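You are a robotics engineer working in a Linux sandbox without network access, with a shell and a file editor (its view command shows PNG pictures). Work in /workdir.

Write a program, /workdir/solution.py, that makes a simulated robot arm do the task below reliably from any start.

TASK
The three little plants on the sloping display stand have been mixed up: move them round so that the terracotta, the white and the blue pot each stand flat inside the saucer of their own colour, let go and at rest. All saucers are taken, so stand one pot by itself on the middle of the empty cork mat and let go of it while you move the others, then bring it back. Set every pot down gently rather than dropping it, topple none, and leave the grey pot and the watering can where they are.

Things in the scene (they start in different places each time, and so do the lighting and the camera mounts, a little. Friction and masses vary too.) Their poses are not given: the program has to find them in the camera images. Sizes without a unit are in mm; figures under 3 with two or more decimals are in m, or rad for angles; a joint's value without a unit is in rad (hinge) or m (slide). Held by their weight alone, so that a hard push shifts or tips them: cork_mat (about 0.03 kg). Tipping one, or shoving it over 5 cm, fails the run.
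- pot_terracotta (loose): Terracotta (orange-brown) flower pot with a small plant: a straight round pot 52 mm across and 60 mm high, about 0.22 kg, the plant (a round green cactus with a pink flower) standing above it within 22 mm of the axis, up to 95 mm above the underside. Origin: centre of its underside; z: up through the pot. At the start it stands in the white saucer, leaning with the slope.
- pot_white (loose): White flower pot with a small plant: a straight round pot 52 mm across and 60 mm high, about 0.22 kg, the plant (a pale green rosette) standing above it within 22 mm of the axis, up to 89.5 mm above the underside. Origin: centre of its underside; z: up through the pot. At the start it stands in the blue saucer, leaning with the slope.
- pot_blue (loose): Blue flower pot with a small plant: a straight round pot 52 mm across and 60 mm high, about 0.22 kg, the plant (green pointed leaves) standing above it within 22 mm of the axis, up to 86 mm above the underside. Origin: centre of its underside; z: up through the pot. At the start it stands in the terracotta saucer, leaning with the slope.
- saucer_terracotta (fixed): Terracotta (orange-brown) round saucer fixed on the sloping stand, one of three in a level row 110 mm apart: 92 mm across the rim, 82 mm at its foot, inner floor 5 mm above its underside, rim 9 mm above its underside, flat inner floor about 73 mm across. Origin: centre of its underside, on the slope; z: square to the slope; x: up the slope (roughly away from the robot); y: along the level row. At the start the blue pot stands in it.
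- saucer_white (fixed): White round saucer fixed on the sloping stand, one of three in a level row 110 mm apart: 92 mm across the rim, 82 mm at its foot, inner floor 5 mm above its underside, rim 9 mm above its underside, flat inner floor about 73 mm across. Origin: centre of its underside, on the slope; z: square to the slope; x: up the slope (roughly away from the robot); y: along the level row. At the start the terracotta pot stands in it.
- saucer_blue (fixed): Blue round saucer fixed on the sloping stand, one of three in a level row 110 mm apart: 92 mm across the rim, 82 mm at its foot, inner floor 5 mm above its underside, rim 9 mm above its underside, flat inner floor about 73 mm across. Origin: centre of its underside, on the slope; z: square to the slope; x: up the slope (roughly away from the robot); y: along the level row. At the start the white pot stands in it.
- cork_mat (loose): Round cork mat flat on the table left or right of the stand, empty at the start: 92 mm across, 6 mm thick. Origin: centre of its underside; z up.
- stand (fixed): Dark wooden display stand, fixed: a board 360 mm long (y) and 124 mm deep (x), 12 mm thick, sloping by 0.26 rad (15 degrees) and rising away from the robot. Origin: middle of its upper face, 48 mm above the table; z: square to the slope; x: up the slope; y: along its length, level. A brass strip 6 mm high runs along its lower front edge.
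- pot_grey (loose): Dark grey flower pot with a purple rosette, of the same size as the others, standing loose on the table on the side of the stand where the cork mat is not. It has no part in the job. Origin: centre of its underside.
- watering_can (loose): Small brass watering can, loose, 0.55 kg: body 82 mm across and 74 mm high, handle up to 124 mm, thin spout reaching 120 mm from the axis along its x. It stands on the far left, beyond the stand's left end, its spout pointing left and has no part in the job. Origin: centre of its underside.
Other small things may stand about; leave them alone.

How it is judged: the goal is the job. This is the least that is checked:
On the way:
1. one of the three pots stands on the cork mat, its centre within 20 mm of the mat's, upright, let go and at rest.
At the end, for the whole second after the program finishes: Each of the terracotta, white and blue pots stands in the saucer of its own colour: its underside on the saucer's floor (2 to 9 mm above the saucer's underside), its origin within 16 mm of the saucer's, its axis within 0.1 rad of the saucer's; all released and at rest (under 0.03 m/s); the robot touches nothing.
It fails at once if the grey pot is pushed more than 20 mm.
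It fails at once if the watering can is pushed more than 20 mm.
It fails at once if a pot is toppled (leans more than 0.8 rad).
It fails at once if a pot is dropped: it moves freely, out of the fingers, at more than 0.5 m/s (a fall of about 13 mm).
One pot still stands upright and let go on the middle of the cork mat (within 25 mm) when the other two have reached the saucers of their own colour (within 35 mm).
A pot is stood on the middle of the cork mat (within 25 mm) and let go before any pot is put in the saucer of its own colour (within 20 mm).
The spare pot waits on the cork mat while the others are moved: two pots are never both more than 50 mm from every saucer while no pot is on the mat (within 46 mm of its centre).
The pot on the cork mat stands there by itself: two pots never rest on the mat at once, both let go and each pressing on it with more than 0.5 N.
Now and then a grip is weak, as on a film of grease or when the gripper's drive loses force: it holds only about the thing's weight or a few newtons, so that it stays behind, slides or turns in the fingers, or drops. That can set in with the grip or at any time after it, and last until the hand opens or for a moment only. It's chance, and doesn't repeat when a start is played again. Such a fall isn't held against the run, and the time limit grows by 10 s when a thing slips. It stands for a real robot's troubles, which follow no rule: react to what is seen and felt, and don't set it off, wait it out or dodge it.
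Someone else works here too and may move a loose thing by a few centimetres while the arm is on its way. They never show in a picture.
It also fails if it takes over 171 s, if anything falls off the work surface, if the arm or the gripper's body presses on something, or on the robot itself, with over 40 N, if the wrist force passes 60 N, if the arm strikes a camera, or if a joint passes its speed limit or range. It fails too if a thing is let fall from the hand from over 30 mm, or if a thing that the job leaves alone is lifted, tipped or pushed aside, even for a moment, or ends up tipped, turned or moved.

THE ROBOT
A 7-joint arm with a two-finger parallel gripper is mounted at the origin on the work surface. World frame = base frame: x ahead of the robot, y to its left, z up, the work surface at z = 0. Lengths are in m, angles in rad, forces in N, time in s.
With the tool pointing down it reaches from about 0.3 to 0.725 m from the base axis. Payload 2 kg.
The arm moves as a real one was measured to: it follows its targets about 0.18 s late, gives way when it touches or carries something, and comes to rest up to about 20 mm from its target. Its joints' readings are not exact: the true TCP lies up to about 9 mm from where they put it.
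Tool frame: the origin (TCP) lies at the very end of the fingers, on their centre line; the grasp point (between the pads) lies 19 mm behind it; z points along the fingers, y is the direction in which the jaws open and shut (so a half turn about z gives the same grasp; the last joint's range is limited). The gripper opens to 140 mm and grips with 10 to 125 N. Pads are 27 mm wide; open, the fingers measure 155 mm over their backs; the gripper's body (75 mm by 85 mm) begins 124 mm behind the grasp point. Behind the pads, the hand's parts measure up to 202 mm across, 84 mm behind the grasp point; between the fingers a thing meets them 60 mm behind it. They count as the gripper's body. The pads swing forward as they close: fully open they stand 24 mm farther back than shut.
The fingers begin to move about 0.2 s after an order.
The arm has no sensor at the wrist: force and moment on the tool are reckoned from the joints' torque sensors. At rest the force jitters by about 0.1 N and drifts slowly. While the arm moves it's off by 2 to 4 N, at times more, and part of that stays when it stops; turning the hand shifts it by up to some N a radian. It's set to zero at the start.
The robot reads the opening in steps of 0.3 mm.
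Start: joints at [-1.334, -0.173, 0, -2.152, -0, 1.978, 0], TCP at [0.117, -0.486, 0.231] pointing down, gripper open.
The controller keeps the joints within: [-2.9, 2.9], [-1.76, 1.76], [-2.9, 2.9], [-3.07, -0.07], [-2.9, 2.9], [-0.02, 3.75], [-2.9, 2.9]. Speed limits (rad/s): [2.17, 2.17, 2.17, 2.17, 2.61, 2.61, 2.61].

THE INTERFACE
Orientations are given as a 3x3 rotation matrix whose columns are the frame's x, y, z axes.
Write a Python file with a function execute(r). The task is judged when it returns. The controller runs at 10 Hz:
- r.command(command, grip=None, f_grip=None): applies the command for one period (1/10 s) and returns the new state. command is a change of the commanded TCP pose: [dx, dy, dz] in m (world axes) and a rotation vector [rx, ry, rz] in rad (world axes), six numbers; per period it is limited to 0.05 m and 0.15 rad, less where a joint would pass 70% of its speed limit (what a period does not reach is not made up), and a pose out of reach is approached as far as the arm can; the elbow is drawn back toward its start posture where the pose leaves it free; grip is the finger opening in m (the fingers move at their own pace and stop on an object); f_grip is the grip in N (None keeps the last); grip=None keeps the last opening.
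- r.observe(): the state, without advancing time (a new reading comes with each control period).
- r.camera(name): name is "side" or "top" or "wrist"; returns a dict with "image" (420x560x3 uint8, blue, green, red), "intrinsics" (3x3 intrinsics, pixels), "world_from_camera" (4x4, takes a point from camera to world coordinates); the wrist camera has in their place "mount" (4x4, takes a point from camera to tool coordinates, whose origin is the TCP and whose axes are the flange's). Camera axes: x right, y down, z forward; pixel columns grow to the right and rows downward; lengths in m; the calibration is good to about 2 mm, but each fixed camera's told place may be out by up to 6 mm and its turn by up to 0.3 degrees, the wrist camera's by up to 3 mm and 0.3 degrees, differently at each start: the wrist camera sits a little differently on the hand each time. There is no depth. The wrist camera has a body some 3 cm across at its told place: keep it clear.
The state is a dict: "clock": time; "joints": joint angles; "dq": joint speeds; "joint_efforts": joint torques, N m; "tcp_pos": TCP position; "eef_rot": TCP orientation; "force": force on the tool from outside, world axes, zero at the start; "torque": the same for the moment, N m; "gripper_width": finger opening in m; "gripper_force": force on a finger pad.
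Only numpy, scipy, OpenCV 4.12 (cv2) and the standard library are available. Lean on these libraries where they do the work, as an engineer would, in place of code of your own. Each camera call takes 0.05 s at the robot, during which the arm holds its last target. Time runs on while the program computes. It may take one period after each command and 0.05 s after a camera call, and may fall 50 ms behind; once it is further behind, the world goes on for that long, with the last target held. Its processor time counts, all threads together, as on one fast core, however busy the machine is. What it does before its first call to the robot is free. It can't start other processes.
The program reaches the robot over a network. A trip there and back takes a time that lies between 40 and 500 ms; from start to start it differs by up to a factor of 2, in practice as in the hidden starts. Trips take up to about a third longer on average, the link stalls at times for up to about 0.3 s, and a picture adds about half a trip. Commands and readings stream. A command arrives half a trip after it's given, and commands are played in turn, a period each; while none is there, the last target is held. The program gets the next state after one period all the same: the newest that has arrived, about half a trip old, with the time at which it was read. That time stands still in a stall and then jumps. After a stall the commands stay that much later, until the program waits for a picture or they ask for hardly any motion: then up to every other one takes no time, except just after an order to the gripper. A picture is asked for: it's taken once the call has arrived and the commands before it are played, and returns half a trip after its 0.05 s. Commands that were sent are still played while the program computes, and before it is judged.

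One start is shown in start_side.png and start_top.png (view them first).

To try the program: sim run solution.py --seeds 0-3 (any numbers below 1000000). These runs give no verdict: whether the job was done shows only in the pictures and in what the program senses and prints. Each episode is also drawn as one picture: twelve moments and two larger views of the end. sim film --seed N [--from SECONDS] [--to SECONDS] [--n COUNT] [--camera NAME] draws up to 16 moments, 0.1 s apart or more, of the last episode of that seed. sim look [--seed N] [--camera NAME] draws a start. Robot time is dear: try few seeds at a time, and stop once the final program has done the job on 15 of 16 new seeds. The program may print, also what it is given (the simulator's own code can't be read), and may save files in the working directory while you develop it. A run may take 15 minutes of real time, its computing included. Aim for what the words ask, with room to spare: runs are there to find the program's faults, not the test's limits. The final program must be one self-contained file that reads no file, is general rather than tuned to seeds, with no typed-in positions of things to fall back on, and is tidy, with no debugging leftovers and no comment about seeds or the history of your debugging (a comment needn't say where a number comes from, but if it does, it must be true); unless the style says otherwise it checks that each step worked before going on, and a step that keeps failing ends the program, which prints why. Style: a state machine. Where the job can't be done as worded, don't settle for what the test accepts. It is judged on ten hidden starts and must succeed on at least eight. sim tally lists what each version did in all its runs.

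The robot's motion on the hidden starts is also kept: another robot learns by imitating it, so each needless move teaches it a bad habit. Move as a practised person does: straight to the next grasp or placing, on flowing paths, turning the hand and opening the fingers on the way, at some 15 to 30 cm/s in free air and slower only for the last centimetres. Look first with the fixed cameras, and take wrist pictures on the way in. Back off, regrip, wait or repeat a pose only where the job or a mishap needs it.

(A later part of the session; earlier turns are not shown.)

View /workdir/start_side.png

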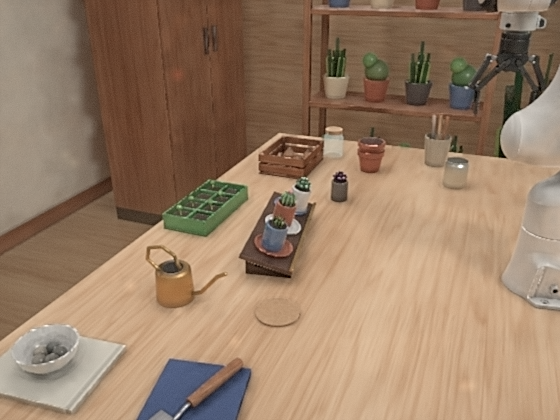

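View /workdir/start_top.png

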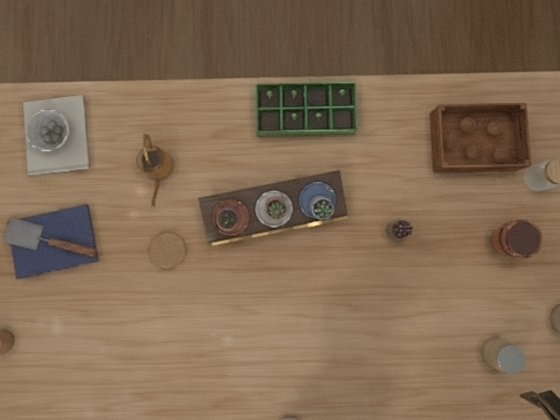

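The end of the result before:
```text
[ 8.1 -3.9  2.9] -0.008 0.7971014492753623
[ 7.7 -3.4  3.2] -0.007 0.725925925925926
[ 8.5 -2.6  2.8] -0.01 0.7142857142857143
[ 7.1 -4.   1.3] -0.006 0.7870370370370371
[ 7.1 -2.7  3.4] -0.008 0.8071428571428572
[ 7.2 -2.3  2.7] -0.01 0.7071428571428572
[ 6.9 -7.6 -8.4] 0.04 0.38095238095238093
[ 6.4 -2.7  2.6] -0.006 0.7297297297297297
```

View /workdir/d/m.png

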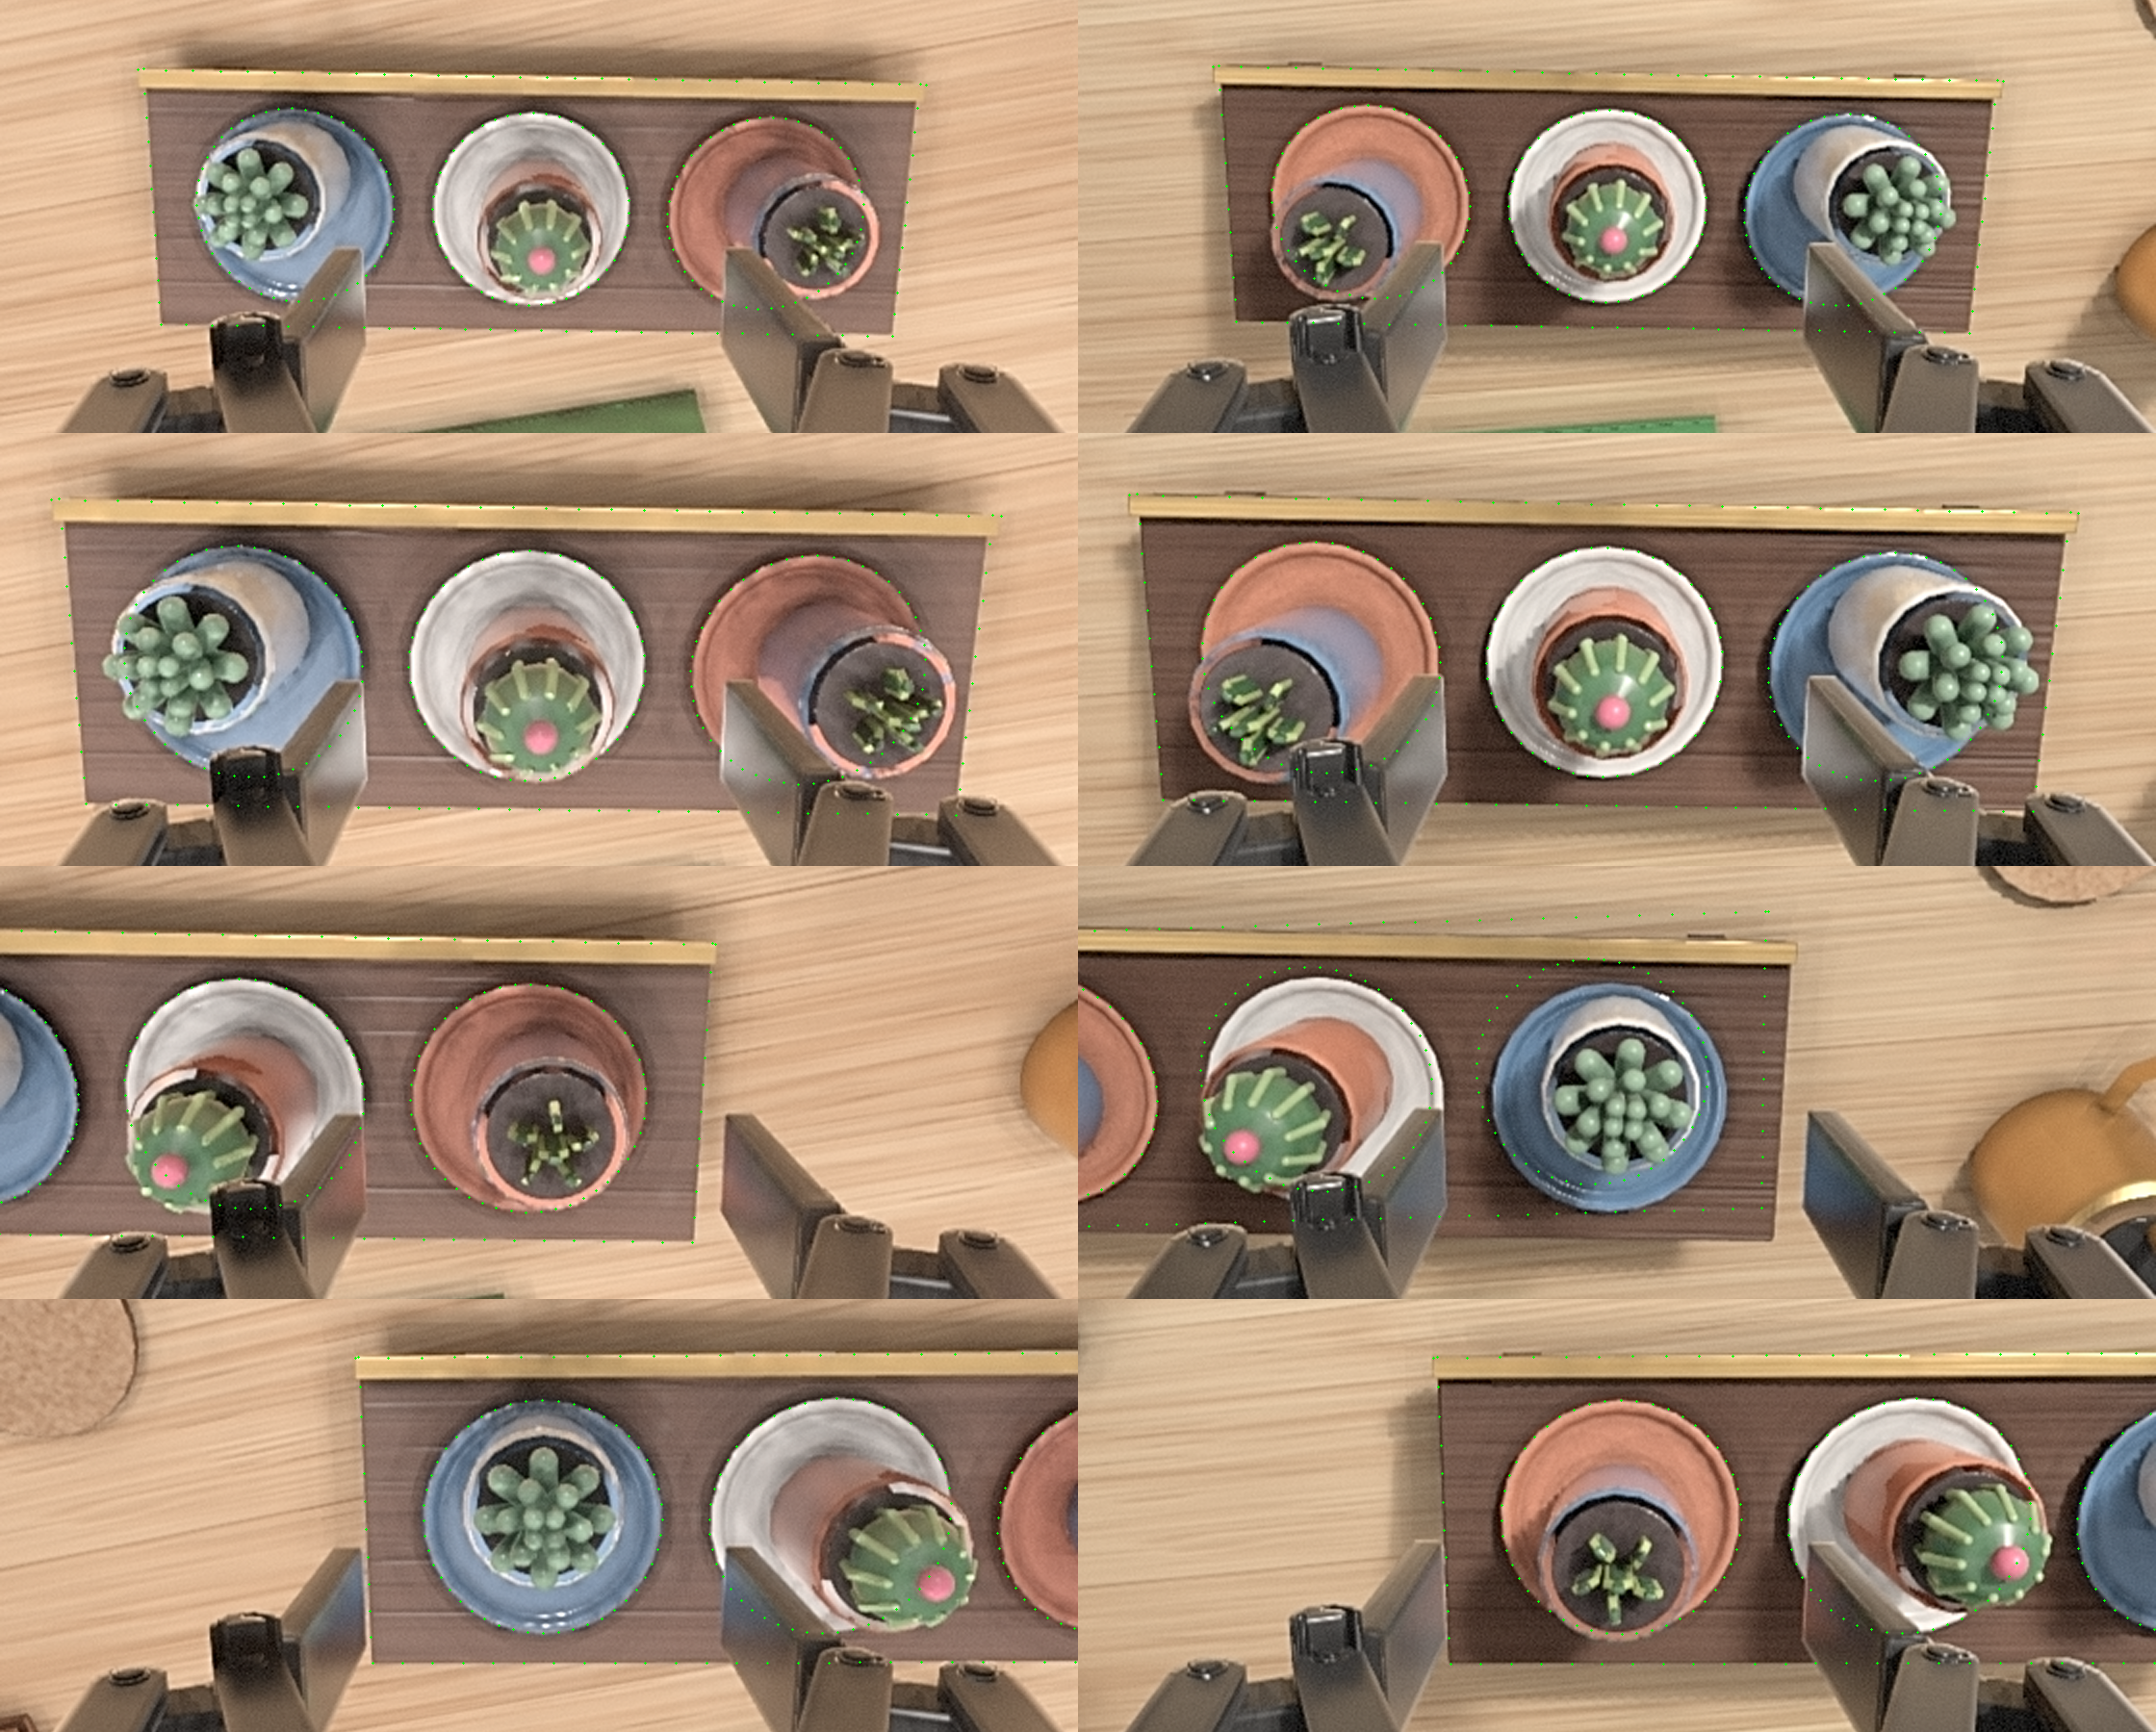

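```bash
cd /workdir; cat > vision.py <<'E'
from dataclasses import dataclass

import cv2
import numpy as np
from scipy.optimize import minimize
from scipy.spatial.transform import Rotation

cv2.setNumThreads(1)

# Sizes of the things, in m and rad.
SLOPE = 0.26
STAND_HEIGHT = 0.048
BOARD_HALF = (0.062, 0.180)
STRIP_HEIGHT = 0.006
SAUCER_PITCH = 0.110
SAUCER_RADIUS = 0.046
SAUCER_RIM = 0.009
SAUCER_FLOOR = 0.005
MAT_RADIUS = 0.046
MAT_HEIGHT = 0.006
POT_RADIUS = 0.026
SOIL_RADIUS = 0.0235
POT_HEIGHT = 0.060
PLANT_TOP = 0.095
PAD_HALF = 0.0135

X, Y, Z = np.eye(3)


# ---------------------------------------------------------------- geometry

@dataclass
class Pose:
    p: np.ndarray
    R: np.ndarray

    def __matmul__(self, other):
        return Pose(self.p + self.R @ other.p, self.R @ other.R)

    def inverse(self):
        return Pose(-self.R.T @ self.p, self.R.T)

    def apply(self, points):
        return points @ self.R.T + self.p

    def moved(self, x=0.0, y=0.0, z=0.0):
        """This pose, shifted along its own axes."""
        return Pose(self.p + self.R @ [x, y, z], self.R)

    def offset(self, other):
        """Where the other pose's origin lies in this frame."""
        return self.R.T @ (other.p - self.p)

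    @property
    def axis(self):
        return self.R[:, 2]


def turn(rotvec):
    return cv2.Rodrigues(np.asarray(rotvec, float))[0]


def turn_between(R0, R1):
    return Rotation.from_matrix(R1 @ R0.T).as_rotvec()


def grid(*axes):
    return np.stack(np.meshgrid(*axes, indexing="ij"), -1).reshape(-1, len(axes))


def span(reach, step):
    n = round(reach / step)
    return np.arange(-n, n + 1) * step


def arc(radius, z, count, middle=0.0, half=np.pi, y=0.0):
    """Outline points of an arc: an array of (point, tangent) pairs."""
    a = middle + half * (2 * (np.arange(count) + 0.5) / count - 1)
    points = np.c_[radius * np.cos(a), y + radius * np.sin(a), np.full(count, z)]
    return np.stack([points, np.c_[-np.sin(a), np.cos(a), np.zeros(count)]], 1)


def segment(a, b, count):
    along = np.subtract(b, a) / np.linalg.norm(np.subtract(b, a))
    return np.stack([np.linspace(a, b, count), np.tile(along, (count, 1))], 1)


def stand_outline():
    x, y = BOARD_HALF
    rims = [arc(SAUCER_RADIUS, SAUCER_RIM, 48, y=k * SAUCER_PITCH) for k in (-1, 0, 1)]
    return np.vstack(rims + [segment((-x, -y, STRIP_HEIGHT), (-x, y, STRIP_HEIGHT), 24),
                             segment((x, -y, 0), (x, y, 0), 24),
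                             segment((-x, -y, 0), (x, -y, 0), 14),
                             segment((-x, y, 0), (x, y, 0), 14)])


def pot_outline(eye):
    """The edges of a pot that show from a point given in the pot's frame."""
    facing = np.arctan2(eye[1], eye[0])
    half = np.arccos(POT_RADIUS / max(np.hypot(eye[0], eye[1]), 1.01 * POT_RADIUS))
    parts = [arc(POT_RADIUS, 0.0, 24, facing, half)]
    if eye[2] > POT_HEIGHT:
        parts += [arc(POT_RADIUS, POT_HEIGHT, 40), arc(SOIL_RADIUS, POT_HEIGHT, 32)]
    for a in (facing - half, facing + half):
        foot = POT_RADIUS * np.array([np.cos(a), np.sin(a), 0.0])
        parts.append(segment(foot, foot + POT_HEIGHT * Z, 6))
    return np.vstack(parts)


def stand_pose(p, yaw):
    return Pose(np.array(p), turn(yaw * Z) @ turn(-SLOPE * Y))


def yaw_of(pose):
    return np.arctan2(-pose.R[0, 1], pose.R[1, 1])


# ------------------------------------------------------------------ vision

class View:
    """A picture with its camera, against which outlines of known things are scored."""

    def __init__(self, shot, tool=None):
        matrix = shot["world_from_camera"] if tool is None else shot["mount"]
        self.camera = Pose(matrix[:3, 3], matrix[:3, :3])
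        if tool is not None:
            self.camera = tool @ self.camera
        self.tool = tool
        self.K = shot["intrinsics"]
        self.image = shot["image"]
        self.log = cv2.GaussianBlur(cv2.log(self.image.astype(np.float32) + 20), (0, 0), 0.9)
        gx, gy = (cv2.Sobel(self.log, -1, *d, scale=1 / 8) for d in ((1, 0), (0, 1)))
        xx, yy, xy = (cv2.transform(g, np.ones((1, 3))) for g in (gx * gx, gy * gy, gx * gy))
        strongest = cv2.dilate(xx + yy, np.ones((3, 3))) + 0.02 ** 2
        # Per pixel: the edge's doubled angle, weighted by how sharp it is, and whether it shows.
        self.edges = cv2.merge([(xx - yy) / strongest, 2 * xy / strongest, np.ones_like(xx)])

    def project(self, points):
        q = (points - self.camera.p) @ self.camera.R
        return q[..., :2] / q[..., 2:] * np.diag(self.K)[:2] + self.K[:2, 2]

    def sample(self, layer, points):
        pixels = self.project(points).astype(np.float32)
        return cv2.remap(layer, pixels.reshape(-1, points.shape[-2], 2), None, cv2.INTER_LINEAR)

    def hide(self, points):
        """Leave out of all later scores what lies behind the hull of these points."""
        hull = cv2.convexHull(self.project(points).round().astype(np.int32))
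        cv2.fillConvexPoly(self.edges, hull, (0, 0, 0))

    def hide_fingers(self, opening):
        for side in (-1, 1):
            pad = grid([-PAD_HALF, PAD_HALF], side * (opening / 2 + np.array([0, 0.010])), [-0.07, 0])
            links = grid([-0.018, 0.05], side * (opening / 2 + np.array([0.002, 0.05])), [-0.16, -0.075])
            self.hide(self.tool.apply(pad))
            self.hide(self.tool.apply(links))

    def hide_pot(self, pot):
        shell = [arc(POT_RADIUS + 0.002, z, 24)[:, 0] for z in (0, POT_HEIGHT)]
        self.hide(pot.apply(np.vstack(shell + [PLANT_TOP * Z])))

    def support(self, outline, pose, shifts=np.zeros((1, 3))):
        """The share of the outline that lies on like-directed edges, for each shift of the pose."""
        points = pose.apply(outline[:, 0])
        d = self.project(points + 1e-4 * outline[:, 1] @ pose.R.T) - self.project(points)
        angle = 2 * np.arctan2(d[:, 1], d[:, 0])
        found = self.sample(self.edges, points + shifts[:, None])
        agreement = -found[..., 0] @ np.cos(angle) - found[..., 1] @ np.sin(angle)
        return agreement / np.maximum(found[..., 2].sum(1), 0.4 * len(outline))

    def search(self, outline, poses, shifts):
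        """The best of all shifts of all poses."""
        scores = np.array([self.support(outline, pose, shifts) for pose in poses])
        i, j = np.unravel_index(scores.argmax(), scores.shape)
        return Pose(poses[i].p + shifts[j], poses[i].R)

    def polish(self, outline, pose, moves):
        """Refine a pose along the given small moves (shift, turn); returns it with its score."""
        moves = np.array(moves)

        def moved(x):
            step = x @ moves
            return Pose(pose.p + step[:3], turn(step[3:]) @ pose.R)

        simplex = np.vstack([np.zeros(len(moves)), np.eye(len(moves))])
        best = minimize(lambda x: -self.support(outline, moved(x))[0], simplex[0], method="Nelder-Mead",
                        options=dict(initial_simplex=simplex, xatol=0.15, fatol=0.002, maxfev=120))
        return moved(best.x), -best.fun

    def plan_view(self, corner, step, shape):
        """The log picture as it lies on the level plane through the corner; rows along x."""
        to_pixel = self.K @ self.camera.R.T @ np.c_[step * Y, step * X, corner - self.camera.p]
        return cv2.warpPerspective(self.log, to_pixel, shape[::-1], borderMode=cv2.BORDER_REPLICATE,
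                                   flags=cv2.INTER_LINEAR | cv2.WARP_INVERSE_MAP)


def shifts_along(*directions):
    return [np.r_[0.001 * d, 0, 0, 0] for d in directions]


def turns_about(*directions):
    return [np.r_[0, 0, 0, d] for d in directions]


def find_stand(view):
    """Search the arm's reach for the dark board."""
    step, corner = 0.004, np.array([0.25, -0.5, STAND_HEIGHT])
    plan = view.plan_view(corner, step, (150, 250)).mean(2)
    x, y = np.meshgrid(span(0.14, step), span(0.22, step), indexing="ij")
    candidates = []
    for yaw in span(0.6, 0.04):
        u, v = x * np.cos(yaw) + y * np.sin(yaw), y * np.cos(yaw) - x * np.sin(yaw)
        outside = np.maximum(abs(u) - BOARD_HALF[0], abs(v) - BOARD_HALF[1])
        saucers = np.hypot(u, np.minimum(abs(v), abs(abs(v) - SAUCER_PITCH))) < SAUCER_RADIUS + step
        board, around = (outside < 0) & (u > -0.05) & ~saucers, (outside > 0) & (outside < 0.012)
        template = (around / around.sum() - board / board.sum()).astype(np.float32)
        _, contrast, _, (j, i) = cv2.minMaxLoc(cv2.matchTemplate(plan, template, cv2.TM_CCORR))
        candidates.append((contrast, yaw, corner[0] + i * step - x[0, 0], corner[1] + j * step - y[0, 0]))
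    _, yaw, px, py = max(candidates)
    poses = [stand_pose((px, py, STAND_HEIGHT), yaw + d) for d in span(0.04, 0.02)]
    rough = view.search(stand_outline(), poses, grid(span(0.01, 0.002), span(0.01, 0.002), [0]))
    return view.polish(stand_outline(), rough, shifts_along(X, Y) + turns_about(0.01 * Z))


def refit_stand(view, stand, reach):
    """The stand as the wrist camera sees it, up to reach from where it was thought to be."""
    sight = stand.R @ turn(-0.2 * Y) @ Z
    shifts = grid(span(reach, 0.0015), span(reach, 0.0015), [0]) @ stand.R.T
    poses = [Pose(stand.p + d * sight, stand.R) for d in span(0.6 * reach, 0.004)]
    rough = view.search(stand_outline()[::2], poses, shifts)
    return view.polish(stand_outline(), rough, shifts_along(X, Y, 2 * sight) + turns_about(0.006 * Z))


def find_mat(view, guess, reach, step):
    outline = arc(MAT_RADIUS, 0.0, 64)
    rough = view.search(outline, [guess], grid(span(reach, step), span(reach, step), [0]))
    return view.polish(outline, rough, shifts_along(X, Y))


def find_pot(view, guess, reach):
    """A pot standing on the plane of the guess, up to reach from it."""
    outline = pot_outline(guess.offset(view.camera))
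    shifts = grid(span(reach, 0.0015), span(reach, 0.0015), [0]) @ guess.R.T
    rough = view.search(outline, [guess], shifts)
    return view.polish(pot_outline(rough.offset(view.camera)), rough, shifts_along(*guess.R.T[:2]))
E
cat > t1.py <<'E'
from vision import *
import pickle,glob,time
np.set_printoptions(precision=1,suppress=True,linewidth=200)
def draw(im,v,ol,pose,col=(0,255,0)):
    for u in v.project(pose.apply(ol[:,0])):cv2.circle(im,tuple(np.round(u*2+.5).astype(int)),1,col,-1)
out=[]
for fn in sorted(glob.glob('d/q*')):
    log,pics,o,yaw,mat=pickle.load(open(fn,'rb'))
    t=time.process_time();v=View(pics[0][1]);st,q=find_stand(v);print('top',st.p*1e3,yaw_of(st),q,time.process_time()-t)
    for n,c,s in pics[1:5]:
        t=time.process_time();v=View(c,Pose(s['tcp_pos'],s['eef_rot']));v.hide_fingers(s['gripper_width']);t1=time.process_time()
        S,q=refit_stand(v,st,.018);print((S.p-st.p)*1e3,round(yaw_of(S),3),round(q,2),round(t1-t,3),round(time.process_time()-t1,3))
        im=cv2.resize((c['image']*(.5+.5*v.edges[...,2:])).astype(np.uint8),None,fx=2,fy=2,interpolation=cv2.INTER_CUBIC);draw(im,v,stand_outline(),S)
        for k in(-1,0,1):
            g=S.moved(0,k*.11,.005);t=time.process_time();p,q=find_pot(v,g,.03);print('    ',k,g.offset(p)*1e3,round(q,2),round(time.process_time()-t,3));draw(im,v,pot_outline(p.offset(v.camera)),p,(0,255,255))
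        out.append(im[200:650])
    for n,c,s in (pics[5],pics[8]):
        v=View(c,Pose(s['tcp_pos'],s['eef_rot']));v.hide_fingers(s['gripper_width'])
        m,q=find_mat(v,Pose(mat+[0,0,.003],np.eye(3)),.06,.0015);print('mat',(m.p-mat)*1e3,q,find_pot(v,m,.05)[1])
cv2.imwrite('d/m.png',np.vstack([np.hstack([out[i],out[i+4]]) for i in range(4)]))
E
OMP_NUM_THREADS=1 python3 t1.py
```

View /workdir/d/m.png

```text
top [621.    0.6  48. ] -0.21609807484215085 0.6395442007785029 0.14301600300000006
[11.  -4.7  2.6] -0.207 0.65 0.029 0.1
     -1 [-13.6  -1.3   0. ] 0.46 0.043
     0 [1.7 2.9 0. ] 0.4 0.043
     1 [-0.6  7.5 -0. ] 0.45 0.044
[11.  -4.2  2. ] -0.206 0.55 0.023 0.091
     -1 [-14.   -1.5   0. ] 0.41 0.036
     0 [0.1 2.9 0. ] 0.42 0.035
     1 [-3.1  5.6  0. ] 0.43 0.035
[11.3 -3.1  2.7] -0.208 0.61 0.021 0.108
     -1 [-7.6 20.9  0. ] 0.28 0.099
     0 [3.3 2.5 0. ] 0.4 0.035
     1 [-0.3  6.6 -0. ] 0.48 0.03
[ 9.4 -4.5  2.1] -0.203 0.64 0.019 0.105
     -1 [-16.1   0.2   0. ] 0.51 0.039
     0 [-1.5 -0.4  0. ] 0.39 0.042
     1 [  1.4 -18.2   0. ] 0.24 0.048
mat [  8.6 -11.2   3. ] 0.3613642096601931 0.1848885027895055
mat [ 6.2 -9.9  3. ] 0.3243860490098025 0.19085595772528385
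top [613.2  19.2  48. ] -0.11187853476227684 0.6460474884834073 0.09271713600000009
[ 6. -4.  3.] -0.108 0.67 0.018 0.079
     -1 [ 5.6 -1.1 -0. ] 0.47 0.031
     0 [-4.3  0.6 -0. ] 0.48 0.04
     1 [-15.9   2.2   0. ] 0.43 0.04
[ 5.9 -3.7  2.9] -0.107 0.63 0.018 0.112
     -1 [ 5.  -2.7 -0. ] 0.46 0.039
     0 [-4.4  0.7 -0. ] 0.48 0.037
     1 [-14.   4.  -0.] 0.41 0.04
[ 6.  -2.4  3.3] -0.108 0.65 0.023 0.123
     -1 [-0.3 17.8  0. ] 0.26 0.036
     0 [-4.6 -0.4 -0. ] 0.51 0.04
     1 [-16.1   2.5  -0. ] 0.53 0.041
[ 5.  -4.1  2.6] -0.106 0.64 0.027 0.135
     -1 [ 5.5 -1.5  0. ] 0.43 0.05
     0 [-4.2  1.9 -0. ] 0.44 0.039
     1 [ 6.9 -9.  -0. ] 0.21 0.043
mat [ 9.1 -1.5  3. ] 0.3459987754091594 0.16418628506182212
mat [ 7.1 -2.2  3. ] 0.39032571296886065 0.1575842658421916
```

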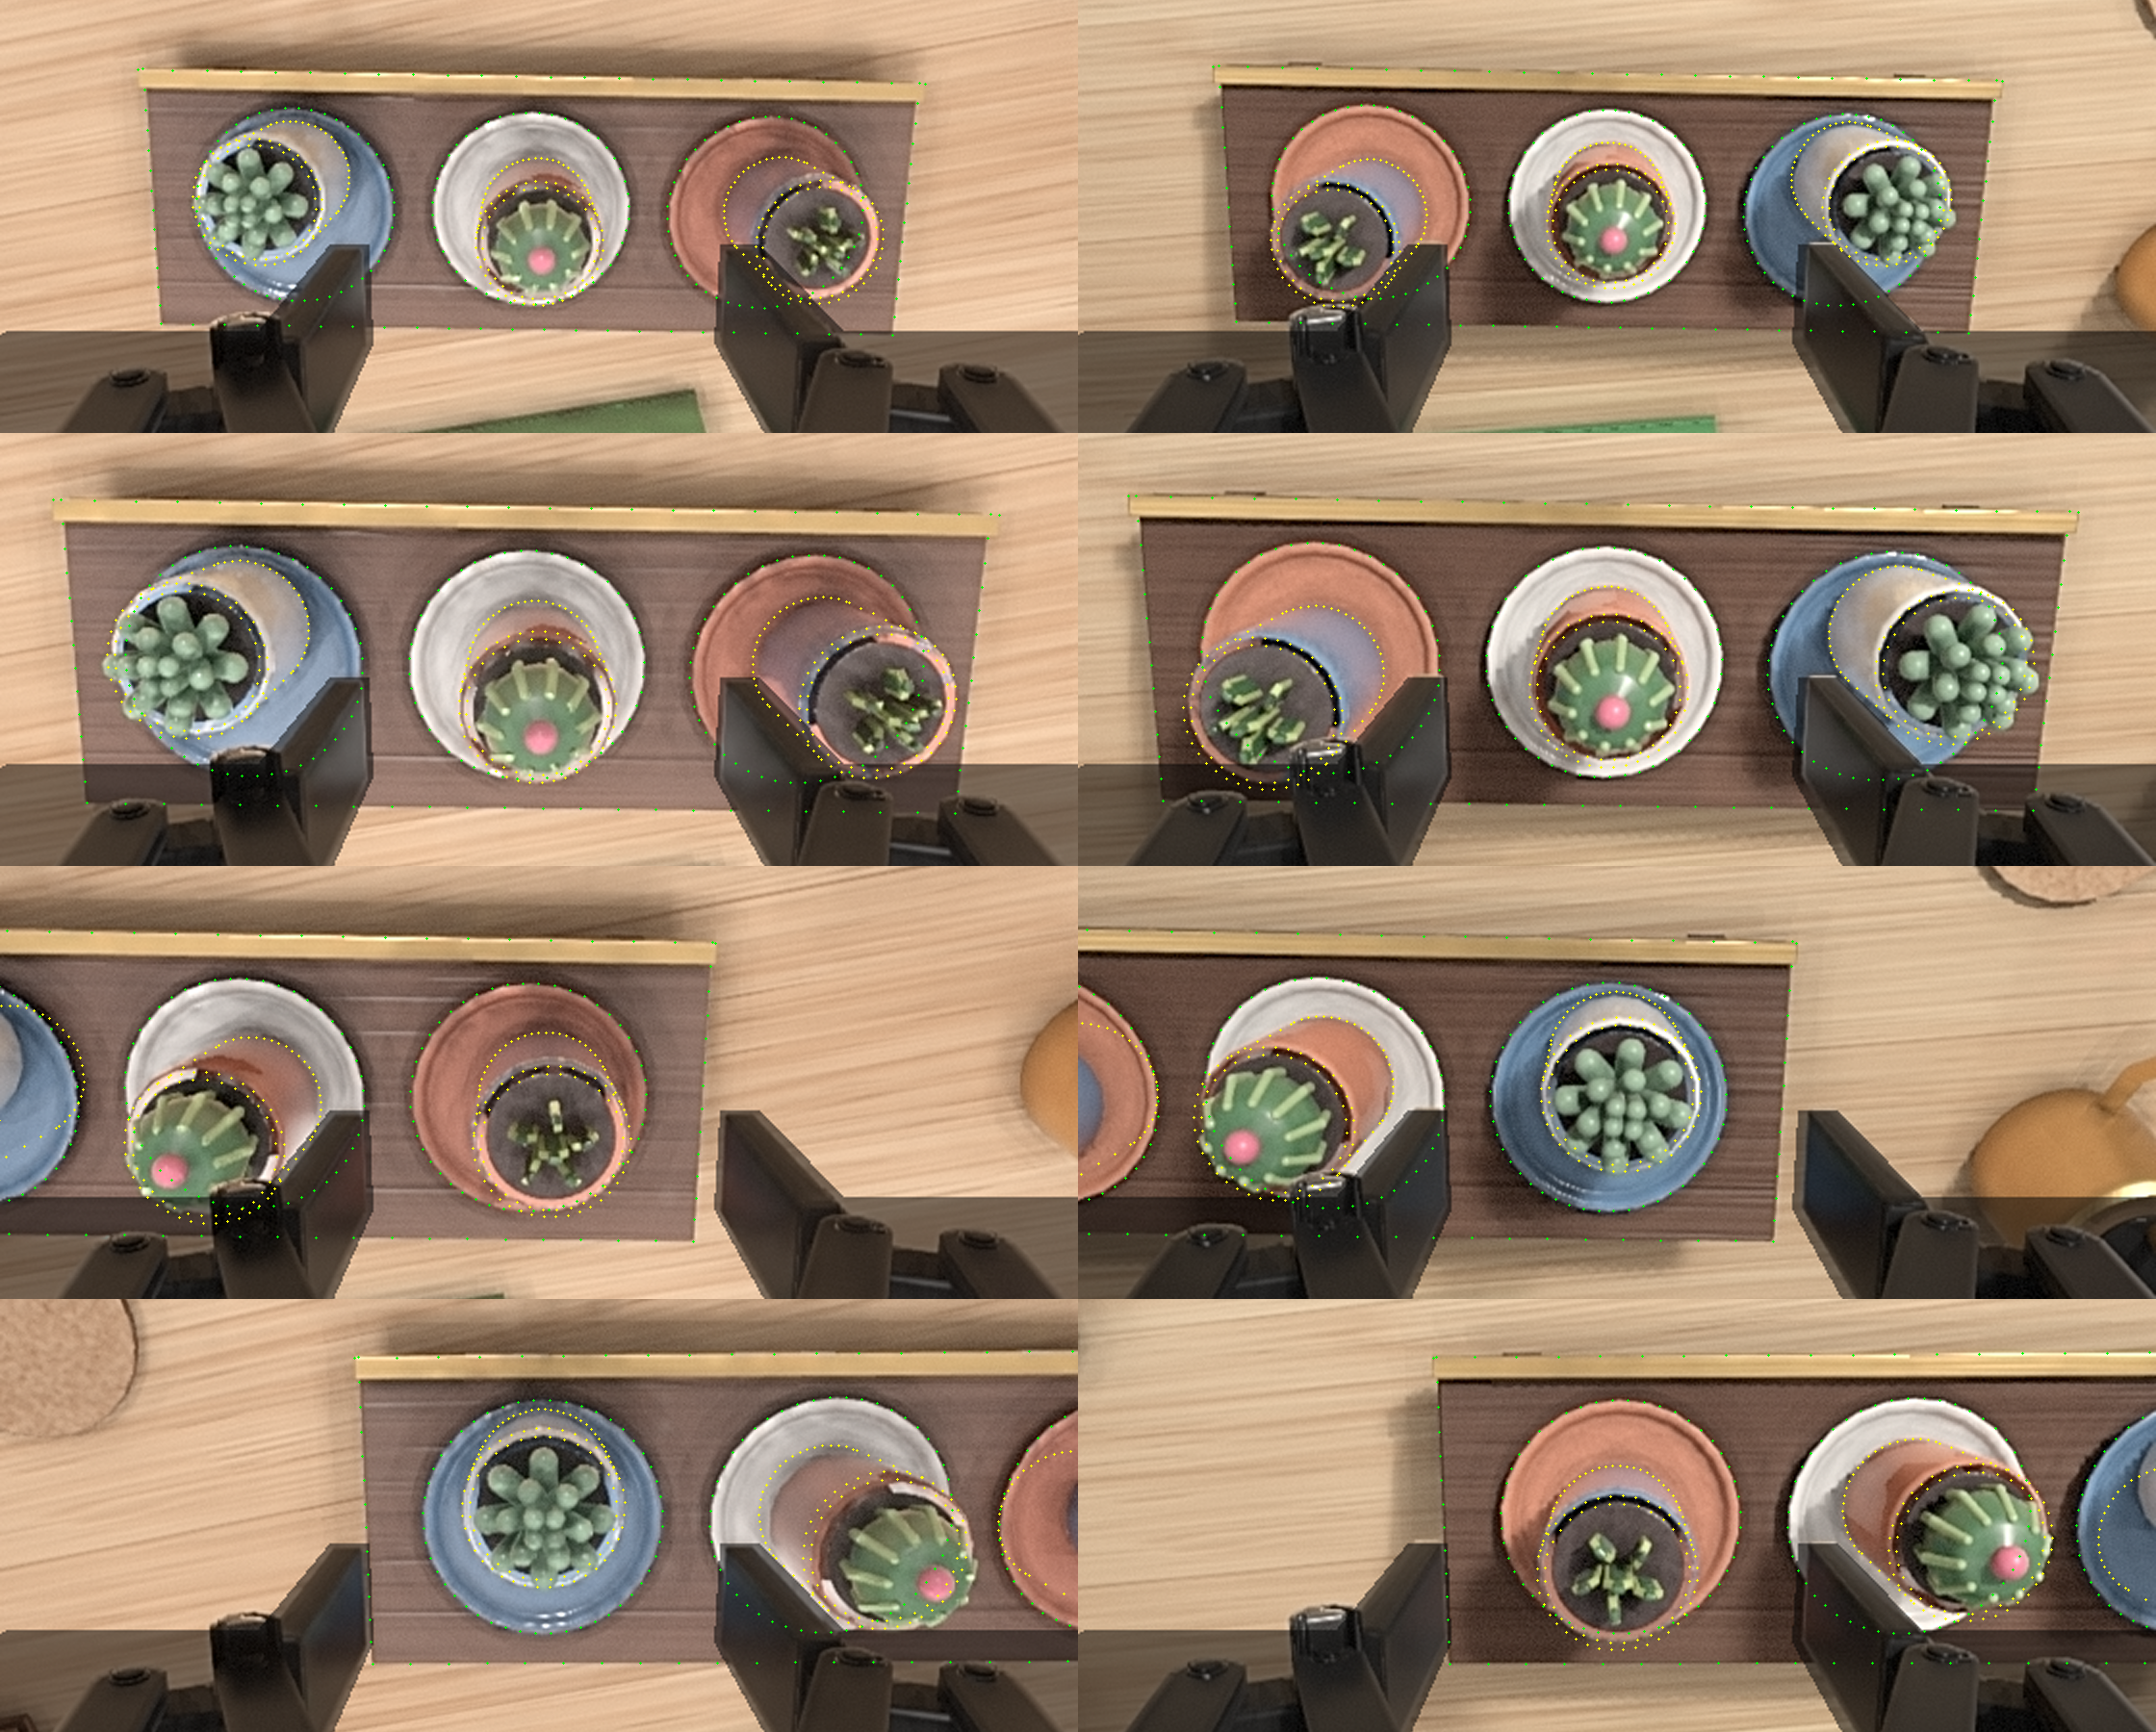

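```bash
cd /workdir; cat > t2.py <<'E'
from vision import *
import pickle,glob,time
out=[]
for fn in sorted(glob.glob('d/q*')):
    log,pics,o,yaw,mat=pickle.load(open(fn,'rb'))
    st,q=find_stand(View(pics[0][1]))
    for (n,c,s),k in zip(pics[2:5],(0,1,-1)):
        v=View(c,Pose(s['tcp_pos'],s['eef_rot']));v.hide_fingers(s['gripper_width'])
        S,q=refit_stand(v,st,.018);p,q=find_pot(v,S.moved(0,k*.11,.005),.03)
        im=cv2.resize(c['image'],None,fx=5,fy=5,interpolation=cv2.INTER_CUBIC)
        for u in v.project(p.apply(pot_outline(p.offset(v.camera))[:,0])):cv2.circle(im,tuple(np.round(u*5+2).astype(int)),1,(0,255,255),-1)
        out.append(im[720:1480,1050:1750])
cv2.imwrite('d/m.png',np.vstack([np.hstack(out[:3]),np.hstack(out[3:])]))
E
python3 t2.py
```

View /workdir/d/m.png

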